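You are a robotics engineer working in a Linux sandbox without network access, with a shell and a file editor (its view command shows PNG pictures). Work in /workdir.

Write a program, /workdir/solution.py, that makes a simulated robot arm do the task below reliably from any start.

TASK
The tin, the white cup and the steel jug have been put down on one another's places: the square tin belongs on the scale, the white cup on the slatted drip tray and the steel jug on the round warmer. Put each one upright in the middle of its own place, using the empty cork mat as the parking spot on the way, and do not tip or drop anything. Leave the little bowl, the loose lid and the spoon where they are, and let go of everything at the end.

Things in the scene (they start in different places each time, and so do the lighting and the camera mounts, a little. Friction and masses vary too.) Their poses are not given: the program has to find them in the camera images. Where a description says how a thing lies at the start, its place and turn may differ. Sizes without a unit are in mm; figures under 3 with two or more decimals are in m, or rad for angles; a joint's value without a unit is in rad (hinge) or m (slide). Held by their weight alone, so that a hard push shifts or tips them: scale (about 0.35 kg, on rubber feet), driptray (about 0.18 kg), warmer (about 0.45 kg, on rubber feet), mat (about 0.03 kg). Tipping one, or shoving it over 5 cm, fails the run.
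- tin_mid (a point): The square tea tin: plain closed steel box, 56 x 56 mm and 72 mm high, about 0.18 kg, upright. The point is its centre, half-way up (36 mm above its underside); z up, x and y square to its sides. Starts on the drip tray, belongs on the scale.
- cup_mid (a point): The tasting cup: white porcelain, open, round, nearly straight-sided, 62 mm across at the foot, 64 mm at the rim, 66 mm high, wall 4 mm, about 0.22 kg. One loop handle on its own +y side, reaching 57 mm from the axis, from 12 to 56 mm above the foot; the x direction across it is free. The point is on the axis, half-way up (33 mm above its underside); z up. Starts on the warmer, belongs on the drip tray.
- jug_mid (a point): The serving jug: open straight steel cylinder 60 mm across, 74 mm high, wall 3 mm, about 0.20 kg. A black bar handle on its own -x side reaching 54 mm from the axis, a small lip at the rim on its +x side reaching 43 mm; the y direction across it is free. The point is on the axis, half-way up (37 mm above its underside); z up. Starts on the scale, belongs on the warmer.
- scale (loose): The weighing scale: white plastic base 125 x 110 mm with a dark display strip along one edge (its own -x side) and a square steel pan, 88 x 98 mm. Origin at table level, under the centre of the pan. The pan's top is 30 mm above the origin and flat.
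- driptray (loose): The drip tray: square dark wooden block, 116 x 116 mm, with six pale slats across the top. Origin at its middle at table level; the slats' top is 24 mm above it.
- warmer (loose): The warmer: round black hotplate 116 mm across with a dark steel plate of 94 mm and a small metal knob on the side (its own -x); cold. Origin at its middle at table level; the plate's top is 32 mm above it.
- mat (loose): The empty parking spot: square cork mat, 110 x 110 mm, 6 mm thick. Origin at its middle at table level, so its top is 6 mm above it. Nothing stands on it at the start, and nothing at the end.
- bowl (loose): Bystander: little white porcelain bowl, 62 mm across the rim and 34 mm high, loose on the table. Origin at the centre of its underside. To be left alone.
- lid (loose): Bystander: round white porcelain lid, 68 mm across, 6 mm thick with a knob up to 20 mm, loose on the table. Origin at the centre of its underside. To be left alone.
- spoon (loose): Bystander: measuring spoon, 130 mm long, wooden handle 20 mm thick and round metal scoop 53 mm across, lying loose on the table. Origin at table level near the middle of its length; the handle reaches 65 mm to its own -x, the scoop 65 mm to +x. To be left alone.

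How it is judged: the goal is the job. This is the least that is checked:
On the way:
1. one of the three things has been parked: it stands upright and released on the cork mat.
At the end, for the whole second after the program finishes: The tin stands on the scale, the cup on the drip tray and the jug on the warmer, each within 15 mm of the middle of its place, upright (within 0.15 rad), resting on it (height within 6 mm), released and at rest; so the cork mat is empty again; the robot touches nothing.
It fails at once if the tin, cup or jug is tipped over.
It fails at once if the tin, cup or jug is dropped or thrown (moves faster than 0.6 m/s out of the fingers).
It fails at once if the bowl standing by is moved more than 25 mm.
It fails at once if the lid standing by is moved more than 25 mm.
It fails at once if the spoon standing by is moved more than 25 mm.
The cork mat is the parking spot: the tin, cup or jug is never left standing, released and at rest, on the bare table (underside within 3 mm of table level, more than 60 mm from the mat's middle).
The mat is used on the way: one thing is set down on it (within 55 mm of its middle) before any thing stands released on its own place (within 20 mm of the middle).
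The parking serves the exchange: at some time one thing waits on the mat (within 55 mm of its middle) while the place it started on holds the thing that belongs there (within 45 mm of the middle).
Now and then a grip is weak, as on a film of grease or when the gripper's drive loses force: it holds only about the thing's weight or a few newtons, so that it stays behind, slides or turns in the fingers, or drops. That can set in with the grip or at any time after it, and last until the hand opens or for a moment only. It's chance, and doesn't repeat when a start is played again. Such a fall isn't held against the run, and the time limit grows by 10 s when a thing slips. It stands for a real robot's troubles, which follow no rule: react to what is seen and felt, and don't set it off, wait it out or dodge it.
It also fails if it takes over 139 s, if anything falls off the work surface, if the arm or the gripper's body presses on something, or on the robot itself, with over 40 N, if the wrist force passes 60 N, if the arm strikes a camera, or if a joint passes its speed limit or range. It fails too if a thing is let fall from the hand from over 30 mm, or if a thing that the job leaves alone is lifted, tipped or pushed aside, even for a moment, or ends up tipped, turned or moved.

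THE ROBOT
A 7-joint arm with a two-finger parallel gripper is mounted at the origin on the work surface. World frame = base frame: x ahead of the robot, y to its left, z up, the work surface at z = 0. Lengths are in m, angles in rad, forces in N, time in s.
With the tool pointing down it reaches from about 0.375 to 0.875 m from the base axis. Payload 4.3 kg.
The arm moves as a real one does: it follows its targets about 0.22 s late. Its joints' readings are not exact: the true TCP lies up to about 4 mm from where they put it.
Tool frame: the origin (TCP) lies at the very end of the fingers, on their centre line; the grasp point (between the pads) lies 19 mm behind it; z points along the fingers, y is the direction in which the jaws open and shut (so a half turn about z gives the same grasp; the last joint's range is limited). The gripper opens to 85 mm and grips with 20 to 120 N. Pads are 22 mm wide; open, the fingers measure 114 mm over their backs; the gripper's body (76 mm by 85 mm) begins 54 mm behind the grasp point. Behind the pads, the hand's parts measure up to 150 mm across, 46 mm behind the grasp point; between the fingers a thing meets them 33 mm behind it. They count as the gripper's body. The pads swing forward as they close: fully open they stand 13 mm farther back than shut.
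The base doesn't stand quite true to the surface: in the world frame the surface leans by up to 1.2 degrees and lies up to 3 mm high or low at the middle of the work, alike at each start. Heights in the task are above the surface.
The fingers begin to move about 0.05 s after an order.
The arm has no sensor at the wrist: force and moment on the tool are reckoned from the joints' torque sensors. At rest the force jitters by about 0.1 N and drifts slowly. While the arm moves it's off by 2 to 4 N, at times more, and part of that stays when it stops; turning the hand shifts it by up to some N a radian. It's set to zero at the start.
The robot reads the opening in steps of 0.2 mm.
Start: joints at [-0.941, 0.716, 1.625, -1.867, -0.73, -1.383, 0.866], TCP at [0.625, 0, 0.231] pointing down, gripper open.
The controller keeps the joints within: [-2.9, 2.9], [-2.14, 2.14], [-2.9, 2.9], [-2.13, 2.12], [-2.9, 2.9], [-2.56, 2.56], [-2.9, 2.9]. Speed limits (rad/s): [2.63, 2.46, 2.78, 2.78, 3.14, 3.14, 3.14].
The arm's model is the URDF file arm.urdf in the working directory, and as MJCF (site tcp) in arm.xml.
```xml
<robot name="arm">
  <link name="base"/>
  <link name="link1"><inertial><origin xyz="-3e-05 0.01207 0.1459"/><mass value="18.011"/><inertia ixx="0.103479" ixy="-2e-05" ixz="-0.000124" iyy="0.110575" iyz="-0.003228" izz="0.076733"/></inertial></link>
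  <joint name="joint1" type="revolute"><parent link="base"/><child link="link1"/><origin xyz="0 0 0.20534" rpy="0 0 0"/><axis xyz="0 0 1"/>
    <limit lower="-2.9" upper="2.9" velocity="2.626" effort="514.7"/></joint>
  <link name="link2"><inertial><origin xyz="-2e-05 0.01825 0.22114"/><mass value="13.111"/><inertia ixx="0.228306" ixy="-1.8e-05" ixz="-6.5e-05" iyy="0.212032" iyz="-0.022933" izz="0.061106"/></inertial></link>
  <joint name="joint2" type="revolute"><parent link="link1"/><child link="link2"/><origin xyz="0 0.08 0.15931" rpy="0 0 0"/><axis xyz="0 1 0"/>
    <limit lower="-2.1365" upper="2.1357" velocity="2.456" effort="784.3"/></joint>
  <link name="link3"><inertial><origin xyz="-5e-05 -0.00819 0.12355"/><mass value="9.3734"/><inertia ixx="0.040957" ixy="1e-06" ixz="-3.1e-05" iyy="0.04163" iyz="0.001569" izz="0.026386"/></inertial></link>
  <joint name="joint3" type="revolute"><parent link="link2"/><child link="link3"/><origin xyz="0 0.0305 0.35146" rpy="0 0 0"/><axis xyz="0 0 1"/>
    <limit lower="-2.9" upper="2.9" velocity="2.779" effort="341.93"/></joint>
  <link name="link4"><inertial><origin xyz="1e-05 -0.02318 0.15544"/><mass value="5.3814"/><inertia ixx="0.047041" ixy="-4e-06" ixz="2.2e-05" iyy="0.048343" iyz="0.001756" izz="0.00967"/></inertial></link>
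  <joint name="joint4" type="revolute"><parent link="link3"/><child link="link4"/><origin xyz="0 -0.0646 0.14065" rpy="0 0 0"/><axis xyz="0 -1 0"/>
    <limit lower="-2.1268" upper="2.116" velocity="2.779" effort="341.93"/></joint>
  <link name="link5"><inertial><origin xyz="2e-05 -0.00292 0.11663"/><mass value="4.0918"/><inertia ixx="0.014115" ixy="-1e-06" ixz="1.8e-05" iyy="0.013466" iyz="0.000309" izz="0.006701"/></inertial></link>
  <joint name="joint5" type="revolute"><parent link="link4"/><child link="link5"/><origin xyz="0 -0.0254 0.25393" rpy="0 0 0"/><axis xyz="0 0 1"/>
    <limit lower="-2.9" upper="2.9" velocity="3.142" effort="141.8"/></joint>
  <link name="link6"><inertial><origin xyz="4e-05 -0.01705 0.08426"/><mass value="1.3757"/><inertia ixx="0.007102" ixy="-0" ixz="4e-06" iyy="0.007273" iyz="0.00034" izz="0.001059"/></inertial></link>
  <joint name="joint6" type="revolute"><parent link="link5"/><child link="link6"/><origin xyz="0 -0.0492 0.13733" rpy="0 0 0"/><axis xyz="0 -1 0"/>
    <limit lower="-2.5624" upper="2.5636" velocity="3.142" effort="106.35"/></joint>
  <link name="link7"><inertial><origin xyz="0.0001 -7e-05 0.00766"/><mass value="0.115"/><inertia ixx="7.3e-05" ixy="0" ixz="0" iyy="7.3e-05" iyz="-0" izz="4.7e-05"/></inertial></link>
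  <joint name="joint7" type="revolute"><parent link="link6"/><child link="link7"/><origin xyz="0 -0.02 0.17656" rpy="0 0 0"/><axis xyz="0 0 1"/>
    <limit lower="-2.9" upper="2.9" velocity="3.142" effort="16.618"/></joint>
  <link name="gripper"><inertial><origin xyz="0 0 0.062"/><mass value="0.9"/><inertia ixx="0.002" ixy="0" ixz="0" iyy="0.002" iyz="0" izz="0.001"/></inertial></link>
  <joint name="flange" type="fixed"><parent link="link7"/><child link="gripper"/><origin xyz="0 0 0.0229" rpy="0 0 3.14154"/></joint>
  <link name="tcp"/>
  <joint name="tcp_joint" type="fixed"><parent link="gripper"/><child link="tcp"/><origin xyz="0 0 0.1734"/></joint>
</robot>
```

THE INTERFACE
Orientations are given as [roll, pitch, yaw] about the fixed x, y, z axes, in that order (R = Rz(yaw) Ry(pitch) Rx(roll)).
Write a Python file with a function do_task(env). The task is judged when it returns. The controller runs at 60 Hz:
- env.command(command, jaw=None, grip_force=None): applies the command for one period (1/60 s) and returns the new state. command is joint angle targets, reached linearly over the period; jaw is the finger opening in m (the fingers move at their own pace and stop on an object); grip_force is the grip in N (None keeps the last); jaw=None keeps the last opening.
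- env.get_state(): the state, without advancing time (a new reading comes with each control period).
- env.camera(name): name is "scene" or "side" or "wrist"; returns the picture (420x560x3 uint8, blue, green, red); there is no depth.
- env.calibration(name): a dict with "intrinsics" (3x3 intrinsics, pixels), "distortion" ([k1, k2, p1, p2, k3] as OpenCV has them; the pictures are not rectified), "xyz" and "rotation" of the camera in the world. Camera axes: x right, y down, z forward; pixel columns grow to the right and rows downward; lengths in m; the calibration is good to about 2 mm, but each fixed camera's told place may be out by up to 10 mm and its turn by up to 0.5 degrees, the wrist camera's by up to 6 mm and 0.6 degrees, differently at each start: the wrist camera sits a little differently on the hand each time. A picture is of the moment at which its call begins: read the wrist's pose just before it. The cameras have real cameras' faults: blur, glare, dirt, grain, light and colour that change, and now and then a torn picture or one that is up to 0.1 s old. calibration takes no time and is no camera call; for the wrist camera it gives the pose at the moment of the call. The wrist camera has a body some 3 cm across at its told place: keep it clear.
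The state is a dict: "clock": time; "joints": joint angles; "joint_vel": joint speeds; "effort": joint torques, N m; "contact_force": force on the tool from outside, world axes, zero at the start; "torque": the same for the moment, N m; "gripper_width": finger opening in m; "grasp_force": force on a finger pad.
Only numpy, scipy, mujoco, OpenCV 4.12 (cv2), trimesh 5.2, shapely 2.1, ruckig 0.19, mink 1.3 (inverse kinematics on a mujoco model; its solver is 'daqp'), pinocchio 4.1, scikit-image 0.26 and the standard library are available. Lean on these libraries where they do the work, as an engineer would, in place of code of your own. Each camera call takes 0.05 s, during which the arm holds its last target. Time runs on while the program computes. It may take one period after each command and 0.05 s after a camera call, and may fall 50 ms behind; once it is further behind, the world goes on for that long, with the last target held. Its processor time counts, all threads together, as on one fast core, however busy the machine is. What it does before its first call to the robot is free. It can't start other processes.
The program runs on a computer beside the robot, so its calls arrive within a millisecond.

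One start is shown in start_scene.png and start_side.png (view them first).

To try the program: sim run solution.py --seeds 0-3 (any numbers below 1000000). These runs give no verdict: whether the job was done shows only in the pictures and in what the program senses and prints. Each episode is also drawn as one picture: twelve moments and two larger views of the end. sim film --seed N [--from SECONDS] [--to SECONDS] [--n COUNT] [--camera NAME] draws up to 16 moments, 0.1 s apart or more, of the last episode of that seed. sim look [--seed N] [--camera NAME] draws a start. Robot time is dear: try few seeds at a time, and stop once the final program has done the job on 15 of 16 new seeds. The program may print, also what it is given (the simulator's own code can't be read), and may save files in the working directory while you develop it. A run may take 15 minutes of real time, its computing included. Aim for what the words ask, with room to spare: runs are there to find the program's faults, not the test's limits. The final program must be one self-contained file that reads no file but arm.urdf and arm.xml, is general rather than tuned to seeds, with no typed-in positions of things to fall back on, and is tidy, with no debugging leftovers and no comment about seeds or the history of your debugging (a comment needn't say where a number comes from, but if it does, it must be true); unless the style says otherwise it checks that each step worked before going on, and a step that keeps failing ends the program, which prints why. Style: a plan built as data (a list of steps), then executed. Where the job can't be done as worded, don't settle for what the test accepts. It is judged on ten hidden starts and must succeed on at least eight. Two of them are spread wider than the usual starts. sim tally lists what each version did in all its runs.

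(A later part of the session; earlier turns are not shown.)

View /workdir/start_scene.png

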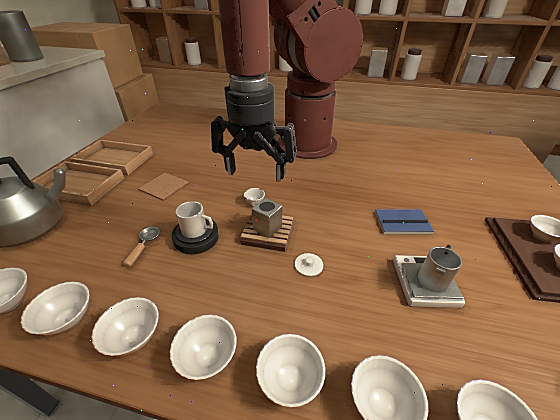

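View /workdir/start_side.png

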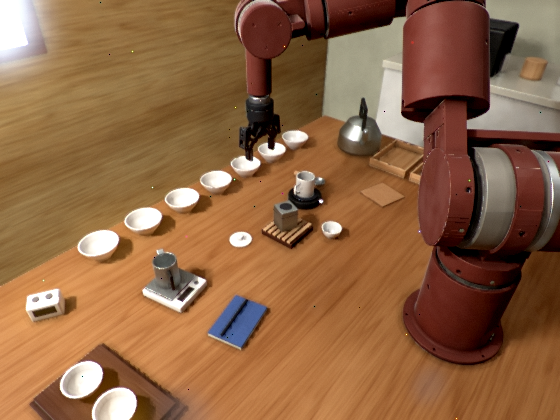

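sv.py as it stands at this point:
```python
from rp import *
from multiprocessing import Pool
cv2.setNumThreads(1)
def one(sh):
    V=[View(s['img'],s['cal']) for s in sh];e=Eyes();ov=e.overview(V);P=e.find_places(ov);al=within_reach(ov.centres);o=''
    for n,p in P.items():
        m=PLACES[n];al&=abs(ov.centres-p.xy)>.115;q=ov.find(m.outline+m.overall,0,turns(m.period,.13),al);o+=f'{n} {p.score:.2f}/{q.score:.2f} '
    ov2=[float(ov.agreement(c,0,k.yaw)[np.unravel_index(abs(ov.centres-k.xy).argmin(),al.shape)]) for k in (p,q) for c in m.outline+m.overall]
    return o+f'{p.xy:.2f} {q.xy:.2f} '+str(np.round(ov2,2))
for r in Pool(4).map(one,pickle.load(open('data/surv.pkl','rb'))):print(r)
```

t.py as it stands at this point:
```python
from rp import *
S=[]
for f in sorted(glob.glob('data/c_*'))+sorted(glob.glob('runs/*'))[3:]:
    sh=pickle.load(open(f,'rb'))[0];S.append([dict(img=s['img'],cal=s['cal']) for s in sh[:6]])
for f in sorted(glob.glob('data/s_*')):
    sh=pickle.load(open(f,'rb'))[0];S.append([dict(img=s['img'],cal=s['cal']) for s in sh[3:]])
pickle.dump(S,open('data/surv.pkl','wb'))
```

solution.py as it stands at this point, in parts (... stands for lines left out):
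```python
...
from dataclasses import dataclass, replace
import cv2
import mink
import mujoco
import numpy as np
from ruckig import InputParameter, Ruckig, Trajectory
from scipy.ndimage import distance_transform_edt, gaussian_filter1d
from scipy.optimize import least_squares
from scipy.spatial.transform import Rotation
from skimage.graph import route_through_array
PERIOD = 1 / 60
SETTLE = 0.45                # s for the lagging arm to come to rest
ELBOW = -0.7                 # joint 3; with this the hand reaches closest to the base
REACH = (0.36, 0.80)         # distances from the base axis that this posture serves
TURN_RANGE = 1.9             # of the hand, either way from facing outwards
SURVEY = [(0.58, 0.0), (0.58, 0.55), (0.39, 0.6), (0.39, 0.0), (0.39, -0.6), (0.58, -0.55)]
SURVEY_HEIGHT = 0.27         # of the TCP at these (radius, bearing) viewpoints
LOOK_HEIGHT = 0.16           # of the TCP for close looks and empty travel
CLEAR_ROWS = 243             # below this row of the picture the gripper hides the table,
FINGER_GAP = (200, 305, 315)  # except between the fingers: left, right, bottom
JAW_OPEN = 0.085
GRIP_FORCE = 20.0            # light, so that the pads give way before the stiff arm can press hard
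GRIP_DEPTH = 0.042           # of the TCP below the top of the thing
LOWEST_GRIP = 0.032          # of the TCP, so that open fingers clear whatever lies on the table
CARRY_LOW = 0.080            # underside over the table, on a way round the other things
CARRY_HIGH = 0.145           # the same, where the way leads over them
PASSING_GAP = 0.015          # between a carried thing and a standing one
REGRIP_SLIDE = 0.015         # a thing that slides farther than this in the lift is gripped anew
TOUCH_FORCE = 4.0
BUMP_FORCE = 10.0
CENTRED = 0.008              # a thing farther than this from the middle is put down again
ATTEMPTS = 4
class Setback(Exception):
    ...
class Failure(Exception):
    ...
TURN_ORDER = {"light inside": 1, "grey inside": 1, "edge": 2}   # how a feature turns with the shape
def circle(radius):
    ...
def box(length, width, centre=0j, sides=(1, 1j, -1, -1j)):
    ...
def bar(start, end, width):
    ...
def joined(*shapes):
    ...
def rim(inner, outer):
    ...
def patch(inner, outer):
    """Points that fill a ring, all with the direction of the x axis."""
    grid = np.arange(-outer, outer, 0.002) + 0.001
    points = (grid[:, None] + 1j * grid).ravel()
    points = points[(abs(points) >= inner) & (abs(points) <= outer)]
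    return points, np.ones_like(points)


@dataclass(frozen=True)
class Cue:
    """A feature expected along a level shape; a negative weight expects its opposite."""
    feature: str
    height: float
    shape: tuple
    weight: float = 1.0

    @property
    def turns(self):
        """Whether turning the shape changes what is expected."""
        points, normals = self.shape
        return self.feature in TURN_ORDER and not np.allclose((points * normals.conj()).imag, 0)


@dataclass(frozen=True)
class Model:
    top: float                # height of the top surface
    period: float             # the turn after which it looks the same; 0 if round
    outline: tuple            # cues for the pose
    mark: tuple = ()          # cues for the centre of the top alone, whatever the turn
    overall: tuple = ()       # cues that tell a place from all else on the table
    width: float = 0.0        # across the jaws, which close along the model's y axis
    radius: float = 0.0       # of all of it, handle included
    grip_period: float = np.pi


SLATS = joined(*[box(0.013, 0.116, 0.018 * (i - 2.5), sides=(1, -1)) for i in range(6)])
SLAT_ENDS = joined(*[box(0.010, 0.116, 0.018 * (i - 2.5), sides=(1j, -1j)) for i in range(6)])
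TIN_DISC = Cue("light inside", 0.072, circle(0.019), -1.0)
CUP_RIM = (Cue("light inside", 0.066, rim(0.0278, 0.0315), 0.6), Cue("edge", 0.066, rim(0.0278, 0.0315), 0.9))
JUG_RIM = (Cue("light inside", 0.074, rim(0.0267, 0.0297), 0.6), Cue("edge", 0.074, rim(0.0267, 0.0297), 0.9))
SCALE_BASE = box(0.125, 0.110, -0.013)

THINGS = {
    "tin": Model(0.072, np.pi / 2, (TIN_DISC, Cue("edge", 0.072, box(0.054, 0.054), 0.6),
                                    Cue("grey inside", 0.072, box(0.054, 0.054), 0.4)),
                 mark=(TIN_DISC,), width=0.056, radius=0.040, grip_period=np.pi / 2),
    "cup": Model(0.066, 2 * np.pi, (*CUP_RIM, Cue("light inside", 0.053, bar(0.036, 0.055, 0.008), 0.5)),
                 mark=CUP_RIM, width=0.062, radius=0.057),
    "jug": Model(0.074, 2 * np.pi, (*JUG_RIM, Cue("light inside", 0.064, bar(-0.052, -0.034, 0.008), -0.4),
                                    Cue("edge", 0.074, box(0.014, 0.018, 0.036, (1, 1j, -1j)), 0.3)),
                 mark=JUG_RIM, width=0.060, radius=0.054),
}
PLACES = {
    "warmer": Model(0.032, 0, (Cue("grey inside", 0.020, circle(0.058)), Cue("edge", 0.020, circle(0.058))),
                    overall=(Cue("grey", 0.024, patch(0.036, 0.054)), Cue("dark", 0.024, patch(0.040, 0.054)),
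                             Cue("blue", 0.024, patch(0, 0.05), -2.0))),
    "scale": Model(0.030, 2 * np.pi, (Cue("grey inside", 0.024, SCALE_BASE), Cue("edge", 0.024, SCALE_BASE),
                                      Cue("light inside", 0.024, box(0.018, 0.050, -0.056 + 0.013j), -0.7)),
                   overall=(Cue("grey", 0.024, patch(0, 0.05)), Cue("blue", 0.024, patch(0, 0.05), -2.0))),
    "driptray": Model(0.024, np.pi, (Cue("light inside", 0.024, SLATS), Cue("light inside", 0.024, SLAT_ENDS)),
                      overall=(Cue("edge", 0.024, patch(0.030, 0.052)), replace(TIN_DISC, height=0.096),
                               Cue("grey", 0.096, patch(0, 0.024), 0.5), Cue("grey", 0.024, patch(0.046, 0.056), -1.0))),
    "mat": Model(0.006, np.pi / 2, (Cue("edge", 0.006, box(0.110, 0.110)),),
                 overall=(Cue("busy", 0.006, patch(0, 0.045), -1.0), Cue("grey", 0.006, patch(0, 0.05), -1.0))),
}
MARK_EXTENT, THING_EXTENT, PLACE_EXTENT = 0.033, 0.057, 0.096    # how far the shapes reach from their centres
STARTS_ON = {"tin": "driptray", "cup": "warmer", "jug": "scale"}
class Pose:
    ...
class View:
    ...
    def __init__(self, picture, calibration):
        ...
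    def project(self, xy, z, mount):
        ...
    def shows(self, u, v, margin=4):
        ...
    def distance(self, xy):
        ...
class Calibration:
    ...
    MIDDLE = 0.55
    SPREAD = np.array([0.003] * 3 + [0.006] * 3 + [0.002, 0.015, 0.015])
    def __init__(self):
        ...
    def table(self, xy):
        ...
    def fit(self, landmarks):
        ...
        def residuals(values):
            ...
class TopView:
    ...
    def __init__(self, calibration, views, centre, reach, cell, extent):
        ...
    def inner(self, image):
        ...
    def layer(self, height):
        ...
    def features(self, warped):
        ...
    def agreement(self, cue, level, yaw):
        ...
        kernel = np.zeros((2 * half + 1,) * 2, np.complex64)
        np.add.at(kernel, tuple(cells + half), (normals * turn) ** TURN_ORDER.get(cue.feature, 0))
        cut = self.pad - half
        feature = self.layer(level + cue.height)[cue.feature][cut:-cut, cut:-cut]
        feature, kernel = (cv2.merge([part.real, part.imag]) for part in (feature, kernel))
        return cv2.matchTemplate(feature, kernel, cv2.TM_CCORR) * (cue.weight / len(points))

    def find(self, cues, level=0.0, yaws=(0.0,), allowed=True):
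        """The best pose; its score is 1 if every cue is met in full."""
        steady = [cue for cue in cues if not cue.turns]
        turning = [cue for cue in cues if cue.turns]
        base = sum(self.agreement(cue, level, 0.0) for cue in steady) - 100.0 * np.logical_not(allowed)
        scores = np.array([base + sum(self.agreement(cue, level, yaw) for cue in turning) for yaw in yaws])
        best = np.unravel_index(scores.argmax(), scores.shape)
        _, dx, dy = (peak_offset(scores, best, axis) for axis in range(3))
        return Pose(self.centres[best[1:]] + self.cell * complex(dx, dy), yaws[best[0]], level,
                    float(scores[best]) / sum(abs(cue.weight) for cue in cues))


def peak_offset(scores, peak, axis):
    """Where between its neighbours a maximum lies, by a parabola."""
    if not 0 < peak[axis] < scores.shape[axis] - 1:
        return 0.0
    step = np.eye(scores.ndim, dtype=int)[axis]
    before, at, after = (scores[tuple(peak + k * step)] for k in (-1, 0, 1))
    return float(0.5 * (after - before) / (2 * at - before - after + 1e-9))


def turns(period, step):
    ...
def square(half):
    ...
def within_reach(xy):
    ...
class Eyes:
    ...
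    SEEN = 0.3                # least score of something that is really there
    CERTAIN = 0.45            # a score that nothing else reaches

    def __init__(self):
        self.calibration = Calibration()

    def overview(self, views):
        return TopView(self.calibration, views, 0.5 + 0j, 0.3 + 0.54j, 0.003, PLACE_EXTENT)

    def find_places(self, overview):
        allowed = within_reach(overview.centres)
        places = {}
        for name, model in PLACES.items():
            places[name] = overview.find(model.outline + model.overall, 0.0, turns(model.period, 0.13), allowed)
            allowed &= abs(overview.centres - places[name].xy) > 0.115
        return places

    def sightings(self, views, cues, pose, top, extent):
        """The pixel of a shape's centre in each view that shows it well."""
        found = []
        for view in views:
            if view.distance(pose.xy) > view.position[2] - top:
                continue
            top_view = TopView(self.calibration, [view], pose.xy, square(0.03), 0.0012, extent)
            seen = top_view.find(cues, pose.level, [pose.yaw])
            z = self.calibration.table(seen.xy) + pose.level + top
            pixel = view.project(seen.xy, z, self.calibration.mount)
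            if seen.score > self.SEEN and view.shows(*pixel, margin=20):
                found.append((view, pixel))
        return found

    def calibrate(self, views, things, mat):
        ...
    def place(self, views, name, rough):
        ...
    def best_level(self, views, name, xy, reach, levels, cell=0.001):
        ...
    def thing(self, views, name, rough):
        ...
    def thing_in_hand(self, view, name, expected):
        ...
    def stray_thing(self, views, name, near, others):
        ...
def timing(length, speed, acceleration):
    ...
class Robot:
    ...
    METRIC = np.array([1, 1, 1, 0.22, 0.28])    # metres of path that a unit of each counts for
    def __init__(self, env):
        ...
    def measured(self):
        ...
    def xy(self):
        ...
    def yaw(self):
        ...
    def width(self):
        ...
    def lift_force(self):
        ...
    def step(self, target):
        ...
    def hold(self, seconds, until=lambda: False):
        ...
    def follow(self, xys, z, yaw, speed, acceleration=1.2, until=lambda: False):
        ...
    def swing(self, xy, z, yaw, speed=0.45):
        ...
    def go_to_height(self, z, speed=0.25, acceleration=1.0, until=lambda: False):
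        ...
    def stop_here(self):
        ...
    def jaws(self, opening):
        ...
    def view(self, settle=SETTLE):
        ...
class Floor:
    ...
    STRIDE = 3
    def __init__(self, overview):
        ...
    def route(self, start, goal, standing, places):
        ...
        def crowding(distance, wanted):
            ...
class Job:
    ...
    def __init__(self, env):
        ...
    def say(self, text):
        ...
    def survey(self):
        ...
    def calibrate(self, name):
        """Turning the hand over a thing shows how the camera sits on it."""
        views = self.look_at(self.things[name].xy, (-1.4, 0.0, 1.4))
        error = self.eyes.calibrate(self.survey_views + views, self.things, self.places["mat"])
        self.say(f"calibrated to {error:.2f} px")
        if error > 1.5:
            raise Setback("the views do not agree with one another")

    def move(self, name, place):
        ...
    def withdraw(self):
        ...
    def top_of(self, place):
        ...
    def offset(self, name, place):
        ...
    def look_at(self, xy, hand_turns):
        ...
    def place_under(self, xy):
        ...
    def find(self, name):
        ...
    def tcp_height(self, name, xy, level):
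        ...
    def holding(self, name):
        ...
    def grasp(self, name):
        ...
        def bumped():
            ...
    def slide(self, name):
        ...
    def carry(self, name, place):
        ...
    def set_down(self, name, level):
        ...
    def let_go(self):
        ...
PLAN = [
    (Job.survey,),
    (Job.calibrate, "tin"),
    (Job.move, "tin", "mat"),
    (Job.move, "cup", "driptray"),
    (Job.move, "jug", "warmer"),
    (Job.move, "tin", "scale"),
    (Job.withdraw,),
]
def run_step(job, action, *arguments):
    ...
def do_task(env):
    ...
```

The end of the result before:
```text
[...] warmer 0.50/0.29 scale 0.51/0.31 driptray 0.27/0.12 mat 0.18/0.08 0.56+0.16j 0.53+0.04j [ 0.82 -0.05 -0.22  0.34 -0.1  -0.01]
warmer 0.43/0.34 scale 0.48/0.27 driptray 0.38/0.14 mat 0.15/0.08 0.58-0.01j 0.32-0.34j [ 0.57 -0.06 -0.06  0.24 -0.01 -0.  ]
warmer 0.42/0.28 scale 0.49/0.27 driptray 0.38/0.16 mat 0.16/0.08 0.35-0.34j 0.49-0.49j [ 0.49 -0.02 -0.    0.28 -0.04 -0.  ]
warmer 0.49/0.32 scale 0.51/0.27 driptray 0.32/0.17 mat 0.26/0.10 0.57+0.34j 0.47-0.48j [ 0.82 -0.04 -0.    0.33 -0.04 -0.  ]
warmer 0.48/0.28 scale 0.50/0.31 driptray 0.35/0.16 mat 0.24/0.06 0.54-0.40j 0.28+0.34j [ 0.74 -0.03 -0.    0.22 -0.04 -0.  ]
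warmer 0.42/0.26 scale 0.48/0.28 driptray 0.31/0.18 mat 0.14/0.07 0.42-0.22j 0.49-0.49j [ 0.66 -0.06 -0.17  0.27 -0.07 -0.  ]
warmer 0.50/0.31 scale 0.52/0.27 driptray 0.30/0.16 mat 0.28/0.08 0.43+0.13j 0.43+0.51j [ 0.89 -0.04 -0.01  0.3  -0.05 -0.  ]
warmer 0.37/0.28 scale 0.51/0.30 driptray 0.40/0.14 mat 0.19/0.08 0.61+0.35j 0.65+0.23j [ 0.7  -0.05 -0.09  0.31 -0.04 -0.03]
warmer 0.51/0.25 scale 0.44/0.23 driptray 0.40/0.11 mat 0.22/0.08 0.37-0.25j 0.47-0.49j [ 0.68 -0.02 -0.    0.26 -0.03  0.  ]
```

```bash
cd /workdir; python - <<'E'
exec(open('ed.py').read())
rep('Cue("grey", 0.006, patch(0, 0.05), -1.0)','Cue("grey", 0.006, patch(0, 0.05), -0.3)')
span("    def find(self, cues","def peak_offset",'''    def scores(self, cues, level, yaws):
        """For every yaw and centre; 1 if every cue is met in full."""
        steady = sum(self.agreement(cue, level, 0.0) for cue in cues if not cue.turns)
        turning = [cue for cue in cues if cue.turns]
        total = np.array([steady + sum(self.agreement(cue, level, yaw) for cue in turning) for yaw in yaws])
        return total / sum(abs(cue.weight) for cue in cues)

    def best(self, scores, level, yaws, allowed=True):
        scores = np.where(allowed, scores, -1.0)
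        peak = np.unravel_index(scores.argmax(), scores.shape)
        between = complex(peak_offset(scores, peak, 1), peak_offset(scores, peak, 2))
        return Pose(self.centres[peak[1:]] + self.cell * between, yaws[peak[0]], level, float(scores[peak]))

    def find(self, cues, level=0.0, yaws=(0.0,), allowed=True):
        return self.best(self.scores(cues, level, yaws), level, yaws, allowed)


''')
span("    def find_places","    def sightings",'''    def find_places(self, overview):
        """The clearest match takes its spot first, and the others have to lie elsewhere."""
        yaws = {name: turns(model.period, 0.13) for name, model in PLACES.items()}
        scores = {name: overview.scores(model.outline + model.overall, 0.0, yaws[name])
                  for name, model in PLACES.items()}
        allowed = within_reach(overview.centres)
        places = {}
        while scores:
            poses = {name: overview.best(scores[name], 0.0, yaws[name], allowed) for name in scores}
            name = max(poses, key=lambda name: poses[name].score)
            places[name] = poses[name]
            allowed &= abs(overview.centres - poses[name].xy) > 0.115
            del scores[name]
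        return places

''')
rep('''            raise Setback("the views do not agree with one another")
''','''            raise Setback("the views do not agree with one another")
        self.places["mat"] = self.eyes.place(self.survey_views, "mat", self.places["mat"])
''')
save()
E
OMP_NUM_THREADS=1 python sv.py | cut -c1-100
python - <<'E'
import pickle,glob,numpy as np
for t in sorted(glob.glob('/workdir/runs/21[678]*')):
    S=[l[1] for l in pickle.load(open(t,'rb'))[1]];seg=[];cur=[]
    for s in S:
        if s['jaw']==0 and .05<s['gripper_width']<.066 and s['grasp_force']>1:cur.append(s)
        elif cur: seg.append(cur);cur=[]
    print(t[-13:])
    for c in seg:
        if len(c)>20:print('  ',f"{c[0]['clock']:.1f}",' '.join(f"{min(x['grasp_force'] for x in c[i:i+20]):.0f}" for i in range(6,len(c),20)))
E
```

View /workdir/pics/part_0_34.png

```text
warmer 0.50/0.33 scale 0.48/0.29 driptray 0.34/0.13 mat 0.32/0.12 0.59+0.36j 0.50-0.48j [ 0.81 -0.04
scale 0.52/0.34 warmer 0.51/0.20 driptray 0.36/0.13 mat 0.28/0.10 0.69+0.19j 0.48-0.50j [ 0.71 -0.05
scale 0.49/0.36 warmer 0.48/0.19 driptray 0.37/0.14 mat 0.32/0.10 0.53-0.00j 0.50+0.52j [ 0.83 -0.06
warmer 0.49/0.27 scale 0.49/0.27 driptray 0.36/0.13 mat 0.28/0.11 0.67+0.21j 0.49-0.49j [ 0.76 -0.05
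warmer 0.50/0.26 scale 0.50/0.28 driptray 0.35/0.14 mat 0.27/0.12 0.59+0.27j 0.48+0.53j [ 0.68 -0.05
scale 0.52/0.34 warmer 0.47/0.20 mat 0.33/0.11 driptray 0.28/0.13 0.61+0.18j 0.45-0.08j [ 0.06  0.15
warmer 0.55/0.30 scale 0.51/0.28 driptray 0.30/0.12 mat 0.29/0.12 0.41-0.23j 0.50-0.50j [ 0.76 -0.06
scale 0.52/0.34 warmer 0.51/0.18 driptray 0.33/0.14 mat 0.31/0.10 0.38-0.31j 0.50+0.36j [ 0.77 -0.04
scale 0.50/0.34 warmer 0.49/0.20 driptray 0.30/0.10 mat 0.27/0.11 0.55-0.11j 0.51-0.49j [ 0.69 -0.05
scale 0.52/0.33 warmer 0.46/0.22 mat 0.33/0.12 driptray 0.29/0.11 0.68-0.14j 0.49+0.53j [ 0.15  0.14
warmer 0.51/0.29 scale 0.50/0.29 driptray 0.35/0.13 mat 0.27/0.10 0.45+0.09j 0.38+0.51j [ 0.77 -0.06
warmer 0.52/0.28 scale 0.52/0.29 driptray 0.33/0.13 mat 0.28/0.12 0.56+0.22j 0.45-0.49j [ 0.79 -0.06
scale 0.46/0.34 warmer 0.44/0.16 driptray 0.30/0.12 mat 0.29/0.12 0.61+0.32j 0.48-0.50j [ 0.75 -0.06
scale 0.52/0.36 warmer 0.51/0.21 driptray 0.34/0.15 mat 0.31/0.11 0.43+0.16j 0.51-0.49j [ 0.82 -0.07
scale 0.51/0.33 warmer 0.48/0.21 driptray 0.29/0.16 mat 0.26/0.09 0.45+0.07j 0.50+0.51j [ 0.68 -0.06
scale 0.49/0.32 warmer 0.49/0.22 driptray 0.35/0.13 mat 0.25/0.13 0.70-0.14j 0.48-0.49j [ 0.68 -0.07
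scale 0.51/0.34 warmer 0.50/0.21 mat 0.31/0.10 driptray 0.27/0.12 0.56-0.24j 0.46+0.50j [ 0.23  0.39
scale 0.48/0.33 warmer 0.43/0.19 driptray 0.38/0.14 mat 0.21/0.10 0.58-0.01j 0.32-0.34j [ 0.57 -0.06
scale 0.49/0.31 warmer 0.42/0.18 driptray 0.38/0.16 mat 0.20/0.11 0.35-0.34j 0.49-0.49j [ 0.49 -0.02
scale 0.51/0.33 warmer 0.49/0.20 mat 0.34/0.13 driptray 0.32/0.17 0.56+0.13j 0.55+0.52j [ 0.36  0.39
scale 0.50/0.35 warmer 0.48/0.26 driptray 0.35/0.16 mat 0.31/0.09 0.54-0.40j 0.50+0.34j [ 0.74 -0.03
scale 0.48/0.31 warmer 0.42/0.20 driptray 0.31/0.18 mat 0.24/0.09 0.42-0.22j 0.49-0.49j [ 0.66 -0.06
scale 0.52/0.34 warmer 0.50/0.20 mat 0.37/0.11 driptray 0.30/0.16 0.68-0.21j 0.57+0.51j [ 0.31  0.45
scale 0.51/0.30 driptray 0.40/0.14 warmer 0.37/0.20 mat 0.27/0.11 0.61+0.35j 0.65+0.23j [ 0.7  -0.05
warmer 0.51/0.25 scale 0.44/0.23 driptray 0.40/0.11 mat 0.29/0.10 0.37-0.25j 0.63+0.02j [ 0.68 -0.02
21678.561.pkl
   25.0 21 21 22 22 22 22 22 22 22 22 22 22 22 22 22 22 22 22 22 22
   43.6 23 23 23 23 23 23 23 23 23 23 23 23 23 23 23 23 23 23 23 23 23 23 23
   61.8 19 22 22 22 22 22 22 22 22 22 22 22 22 22 22 22 22 22 22 22 23
   80.1 21 20 22 22 22 22 22 22 22 22 22 22 22 22 22 22 22 22 22 22
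21678.578.pkl
   24.1 22 21 22 22 22 22 22 22 22 22 22 22 22 22 22 22 22 22 22 22 22
   42.7 11 7 10
   52.2 22 23 23 23 23 23 23 23 23 23 23 23 23 23 23 23 23 23 23
   70.6 20 21 22 22 22 22 22 22 22 22 22 22 22 22 22 22 22 22 22 22 22 22 22 22
   89.3 23 21 22 22 22 22 22 22 22 22 22 22 22 22 22 22 22 22
21678.857.pkl
   24.5 22 21 22 22 22 22 22 22 22 22 22 13 11 29 29 29 29 29 29 29 29 29 29
   43.4 22 23 23 23 23 23 23 23 23 23 23 23 23 23 23 23 23 23 23 23 23 23 23
   62.5 19 22 22 22 22 22 22 22 22 21 18 25 25 25 25 25 25 25 25 25 25 25 25
   81.5 21 20 22 22 22 22 22 22 22 22 22 22 22 22 22 22 22
21678.887.pkl
   24.1 22 21 22 22 22 22 22 22 22 22 22 22 22 22 22 22 22 22 22 22 22 22 22
   43.5 8 5 2
   52.4 23 22 22 22 22 22 22 22 22 22 22 22 22 22 22 22 22 22 22 22 22
   70.8 19 22 22 22 22 22 22 22 22 22 22 22 22 22 25 25 25 25 25 25 25 25 25 25 25
   91.3 22 21 22 22 22 22 22 22 22 22 22 22 22 22 22 22 22 22
21784.510.pkl
   25.5 20 19 22 22 22 22 22 22 22 22 22 22 22 22 22 22 22 22 22
   43.3 22 19 19 19 19 19 19 19 19 19 19 19 19 19 19 19 19 19 19 19 19 19 19 19 19 19 19 19 18 15 19
   64.7 6 4 1
   74.1 20 22 22 22 22 22 22 22 22 22 22 22 22 22 22 22 22 22 22 22 22
   93.0 21 19 22 22 22 22 22 22 22 22 22 22 22 22 22 22 22 22 22
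21787.662.pkl
   23.8 21 20 22 22 22 22 22 22 22 22 22 22 22 22 22 22 22 22
   41.4 21 23 23 23 23 23 23 23 23 23 23 23 23 23 23 23 23 23 23 23 23 23
   60.4 19 21 22 22 22 22 22 22 22 22 22 22 22 22 22 22 22 22 22 22 22 22 22 22 22 22 22 22 22 22 23
   82.3 22 21 22 22 22 22 22 22 22 22 22 22 22 22 22 22 22 22 22 22
21806.619.pkl
   25.3 20 19 22 22 22 22 22 22 22 22 22 22 22 22 22 22 22 22 22 22 22 22 22 22 22 22
   44.5 22 23 23 23 23 23 23 23 23 23 23 23 23 23 23 23 23 23 23 23 23
   63.6 19 22 22 22 22 22 22 22 22 22 22 22 22 22 22 22 22 22 22 22 22 22 22 22
   82.5 21 20 22 22 22 22 22 22 22 22 22 22 22 22 22 22 22 22 22 22 22 22
21810.969.pkl
   24.5 20 19 22 22 22 22 22 22 22 22 22 22 22 22 22 22 22 22 22 22 22 22 22 22
   43.6 20 22 22 22 22 22 22 22 22 22 22 22 22 22 22 22 22 22 22 22 22 22 22 22 22 22 22
   63.9 20 22 22 22 22 22 22 22 22 22 22 22 22 22 22 22 22 22 22 22 22 22 22 22 22 22
   82.8 22 21 22 22 22 22 22 22 22 22 22 22 22 22 22 22 22 22 22 22
```

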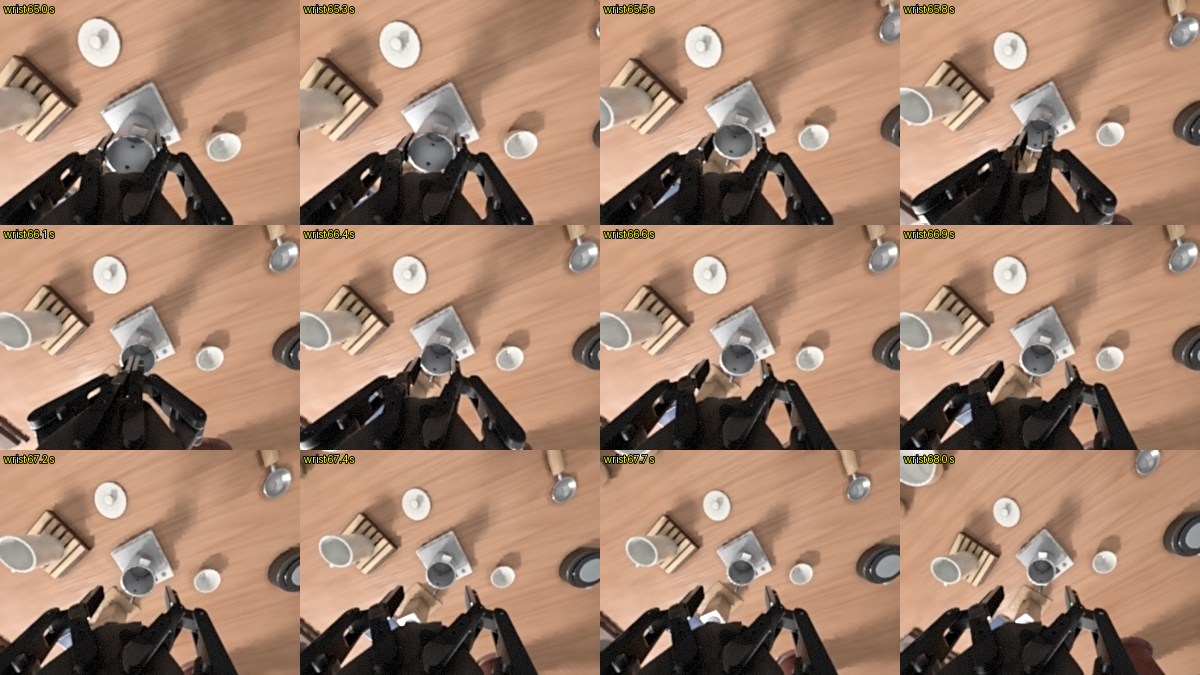

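```bash
cd /workdir; cat > inj.txt <<'E'

_step=Robot.step; _carry=Job.carry; _I=dict(todo=None,arm=None,left=0)
def _c(self,name,place):
    if _I['todo'] is None: _I['todo']={'tin','cup','jug'}-{np.random.default_rng().choice(['tin','cup','jug'])}
    if name in _I['todo']:
        _I['todo'].discard(name); d=abs(self.robot.xy-self.places[place].xy)
        _I['arm']=(self.robot.xy,d*np.random.default_rng().uniform(.25,.8))
    return _carry(self,name,place)
def _s(self,t):
    if _I['arm'] and abs(self.xy-_I['arm'][0])>_I['arm'][1]: _I['arm']=None;_I['left']=14;_I['w']=self.width+.003;print('INJECT',self.state['clock'])
    j=self.jaw
    if _I['left']>0:_I['left']-=1;self.jaw=_I['w']
    _step(self,t);self.jaw=j
Job.carry=_c;Robot.step=_s
E
cat solution.py inj.txt wrap.txt > drop.py; sim run drop.py --seeds 40-43 | grep -v "in hand\|score"
```

```text
seed 40: ran (130.01 s, 4.67 s of it while the program computed)
  peaks (forces smoothed over 0.04 s; joint_speed as a share of its limit): {'wrist_N': 19.96, 'joint_speed': 0.64}
  printed:
    REC 22094.560
      17.6 s  calibrated to 0.15 px
      20.9 s  tin 0.5374-0.1968j 1.28 0.84 driptray dz 0.0 0.5320-0.1905j 0.63
    INJECT 26.1417
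      27.7 s  move tin mat, attempt 1: the tin slipped out of the fingers on the way
      43.1 s  touched at 6.5 F 10.5
      47.4 s  tin 0.5106+0.0561j 1.32 0.85 mat dz 1.5 0.5102+0.0559j 0.66
      47.4 s  the tin stands on the mat, 0.4 mm from its middle
      51.4 s  cup 0.4701-0.3800j 1.16 0.70 warmer dz 0.0 0.4683-0.3792j 0.64
      57.0 s  move cup driptray, attempt 1: the cup slipped out of the fingers
      60.0 s  cup 0.4725-0.3824j 1.16 0.72 warmer dz 0.0 0.4681-0.3793j 0.64
      71.2 s  touched at -0.1 F 7.4
      75.6 s  cup 0.5317-0.1906j 1.16 0.74 driptray dz 0.0 0.5320-0.1904j 0.57
      75.6 s  the cup stands on the driptray, 0.3 mm from its middle
      80.0 s  jug 0.5888+0.3840j 5.64 0.68 scale dz 2.5 0.5914+0.3877j 0.65
    INJECT 86.875
      88.3 s  move jug warmer, attempt 1: the jug slipped out of the fingers on the way
     105.2 s  touched at 4.5 F 5.6
     109.5 s  jug 0.4687-0.3785j 5.44 0.65 warmer dz 0.0 0.4682-0.3795j 0.65
     109.5 s  the jug stands on the warmer, 1.2 mm from its middle
     113.7 s  tin 0.5106+0.0562j 1.32 0.85 mat dz 1.5 0.5102+0.0559j 0.67
     123.3 s  touched at 0.3 F 4.3
     127.1 s  tin 0.5907+0.3877j 1.36 0.71 scale dz 2.5 0.5915+0.3876j 0.67
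     127.1 s  the tin stands on the scale, 0.8 mm from its middle
     128.5 s  done
seed 41: ran (48.38 s, 3.02 s of it while the program computed)
  peaks (forces smoothed over 0.04 s; joint_speed as a share of its limit): {'wrist_N': 19.76, 'joint_speed': 0.65}
  printed:
    REC 22094.438
      17.4 s  calibrated to 0.08 px
      20.7 s  tin 0.4838-0.3160j 0.20 0.86 driptray dz 0.0 0.4776-0.3102j 0.61
    INJECT 26.2833
      27.8 s  move tin mat, attempt 1: the tin slipped out of the fingers on the way
      34.0 s  move tin mat, attempt 2: the tin is not to be seen standing upright
      40.4 s  move tin mat, attempt 3: the tin is not to be seen standing upright
      46.9 s  move tin mat, attempt 4: the tin is not to be seen standing upright
      46.9 s  giving up: 'move tin mat' failed 4 times, last because the tin is not to be seen standing upright
seed 42: ran (118.73 s, 4.18 s of it while the program computed)
  peaks (forces smoothed over 0.04 s; joint_speed as a share of its limit): {'wrist_N': 22.33, 'joint_speed': 0.66}
  printed:
    REC 22094.438
      17.3 s  calibrated to 0.17 px
      20.5 s  tin 0.4285-0.4171j 0.80 0.82 driptray dz 0.0 0.4264-0.4212j 0.56
      30.8 s  touched at 6.3 F 11.4
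      35.0 s  tin 0.4755+0.1642j 0.80 0.82 mat dz 5.5 0.4747+0.1626j 0.50
      35.0 s  the tin stands on the mat, 1.8 mm from its middle
      38.4 s  cup 0.6054+0.3365j 1.88 0.71 warmer dz 4.0 0.5997+0.3312j 0.62
    INJECT 44.6667
      46.1 s  move cup driptray, attempt 1: the cup slipped out of the fingers on the way
      62.8 s  touched at 9.0 F 4.8
      67.3 s  cup 0.4287-0.4173j 1.12 0.74 driptray dz -1.5 0.4263-0.4210j 0.52
      67.3 s  the cup stands on the driptray, 4.4 mm from its middle
      71.2 s  jug 0.5848-0.0735j 0.44 0.60 scale dz 0.0 0.5913-0.0671j 0.64
    INJECT 76.2
      77.6 s  move jug warmer, attempt 1: the jug slipped out of the fingers on the way
      94.1 s  touched at 10.7 F 4.8
      98.3 s  jug 0.6003+0.3311j 0.48 0.62 warmer dz 4.0 0.5993+0.3309j 0.66
      98.3 s  the jug stands on the warmer, 1.0 mm from its middle
     101.9 s  tin 0.4755+0.1643j 0.84 0.80 mat dz 5.5 0.4746+0.1626j 0.44
     111.8 s  touched at 1.9 F 5.5
     115.8 s  tin 0.5911-0.0673j 0.84 0.63 scale dz 1.5 0.5913-0.0670j 0.70
     115.8 s  the tin stands on the scale, 0.4 mm from its middle
     117.2 s  done
seed 43: ran (45.84 s, 2.54 s of it while the program computed)
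  peaks (forces smoothed over 0.04 s; joint_speed as a share of its limit): {'wrist_N': 20.74, 'joint_speed': 0.64}
  printed:
    REC 22094.646
      17.1 s  calibrated to 0.10 px
      20.3 s  tin 0.4791-0.2931j 0.36 0.84 driptray dz 0.0 0.4726-0.2919j 0.58
    INJECT 26.4167
      27.9 s  move tin mat, attempt 1: the tin slipped out of the fingers on the way
      33.7 s  move tin mat, attempt 2: the tin is not to be seen standing upright
      39.0 s  move tin mat, attempt 3: the tin is not to be seen standing upright
      44.3 s  move tin mat, attempt 4: the tin is not to be seen standing upright
      44.3 s  giving up: 'move tin mat' failed 4 times, last because the tin is not to be seen standing upright
seed 40 drawn, picture: /workdir/pics/film_34_40.png
seed 41 drawn, picture: /workdir/pics/film_34_41.png
seed 42 drawn, picture: /workdir/pics/film_34_42.png
seed 43 drawn, picture: /workdir/pics/film_34_43.png
4 run
```

```bash
cd /workdir; sim film --seed 41 --from 26 --to 27.5 --n 12 --camera wrist; sim film --seed 43 --from 26.2 --to 27.7 --n 12 --camera wrist; ls -t pics | head -3; ls runs
```

View /workdir/pics/film_34_41.png

View /workdir/pics/film_34_43.png

```text
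picture: /workdir/pics/part_1_41.png
picture: /workdir/pics/part_2_43.png
part_2_43.png
part_1_41.png
film_34_43.png
21107.111.pkl
21107.323.pkl
21107.478.pkl
21377.239.pkl
21377.393.pkl
21377.431.pkl
21678.561.pkl
21678.578.pkl
21678.857.pkl
21678.887.pkl
21784.510.pkl
21787.662.pkl
21806.619.pkl
21810.969.pkl
22094.438.pkl
22094.560.pkl
22094.646.pkl
```

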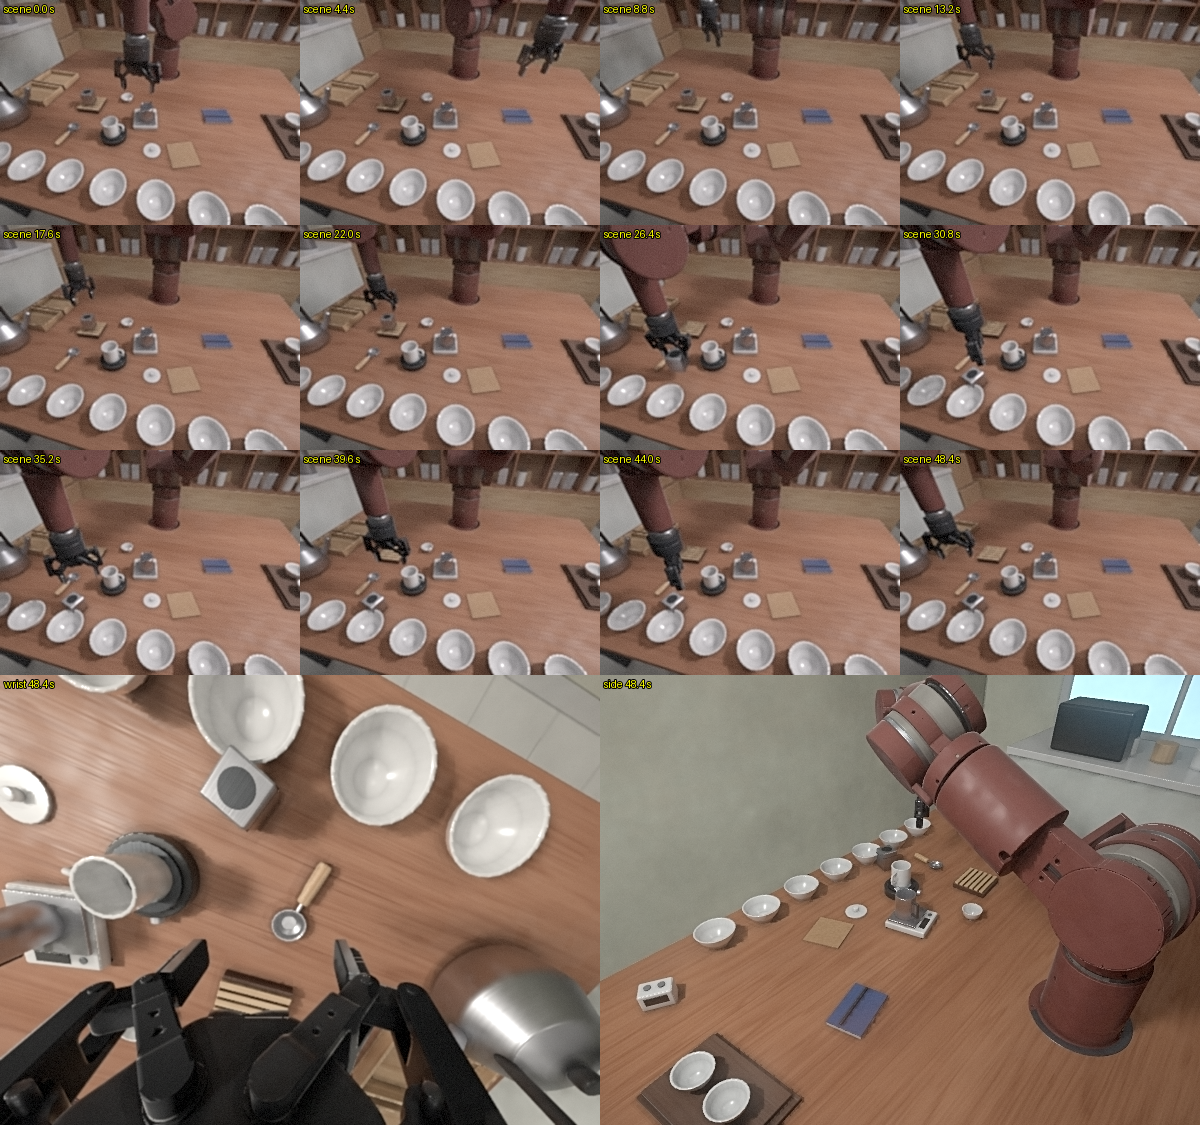

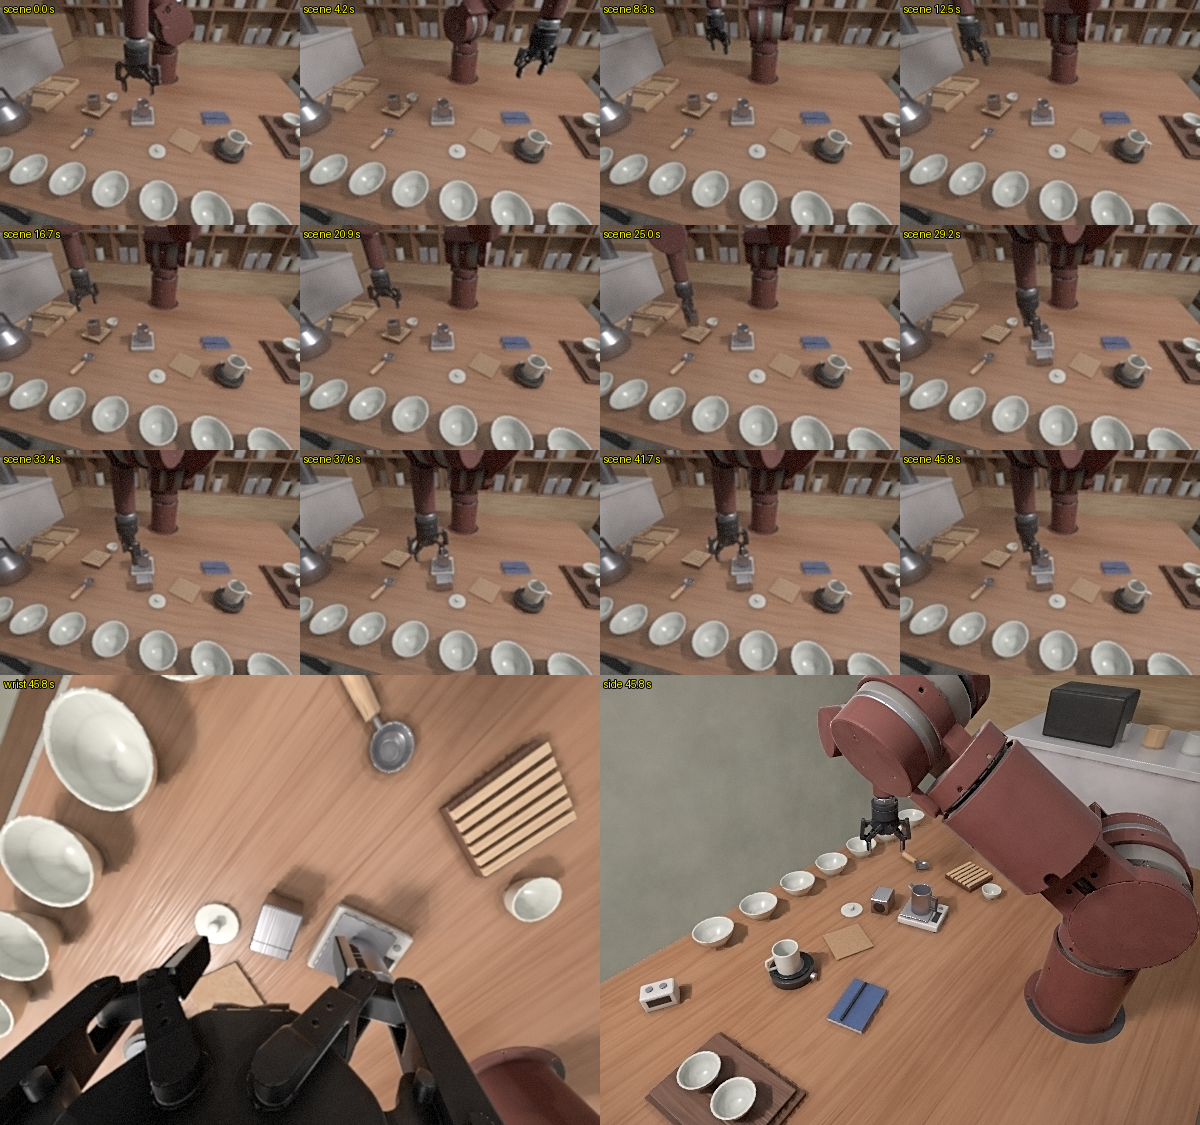

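```bash
cd /workdir; cat > t.py <<'E'
import pickle,cv2,numpy as np,glob
im=[]
for f in ('21784.510','21678.857','21787.662','21806.619'):
    sh,log=pickle.load(open(f'runs/{f}.pkl','rb'))
    im+=[cv2.resize(s['img'][170:350,160:340],None,fx=2,fy=2) for s in sh if .0612<s['st']['gripper_width']<.07][:3:2]
cv2.imwrite('m.png',np.vstack([np.hstack(im[:4]),np.hstack(im[4:])]))
E
python t.py; sim film --seed 34 --from 49.5 --to 54.5 --n 4 --camera scene
```

View /workdir/m.png

View /workdir/pics/part_3_34.png

```text
picture: /workdir/pics/part_3_34.png
```

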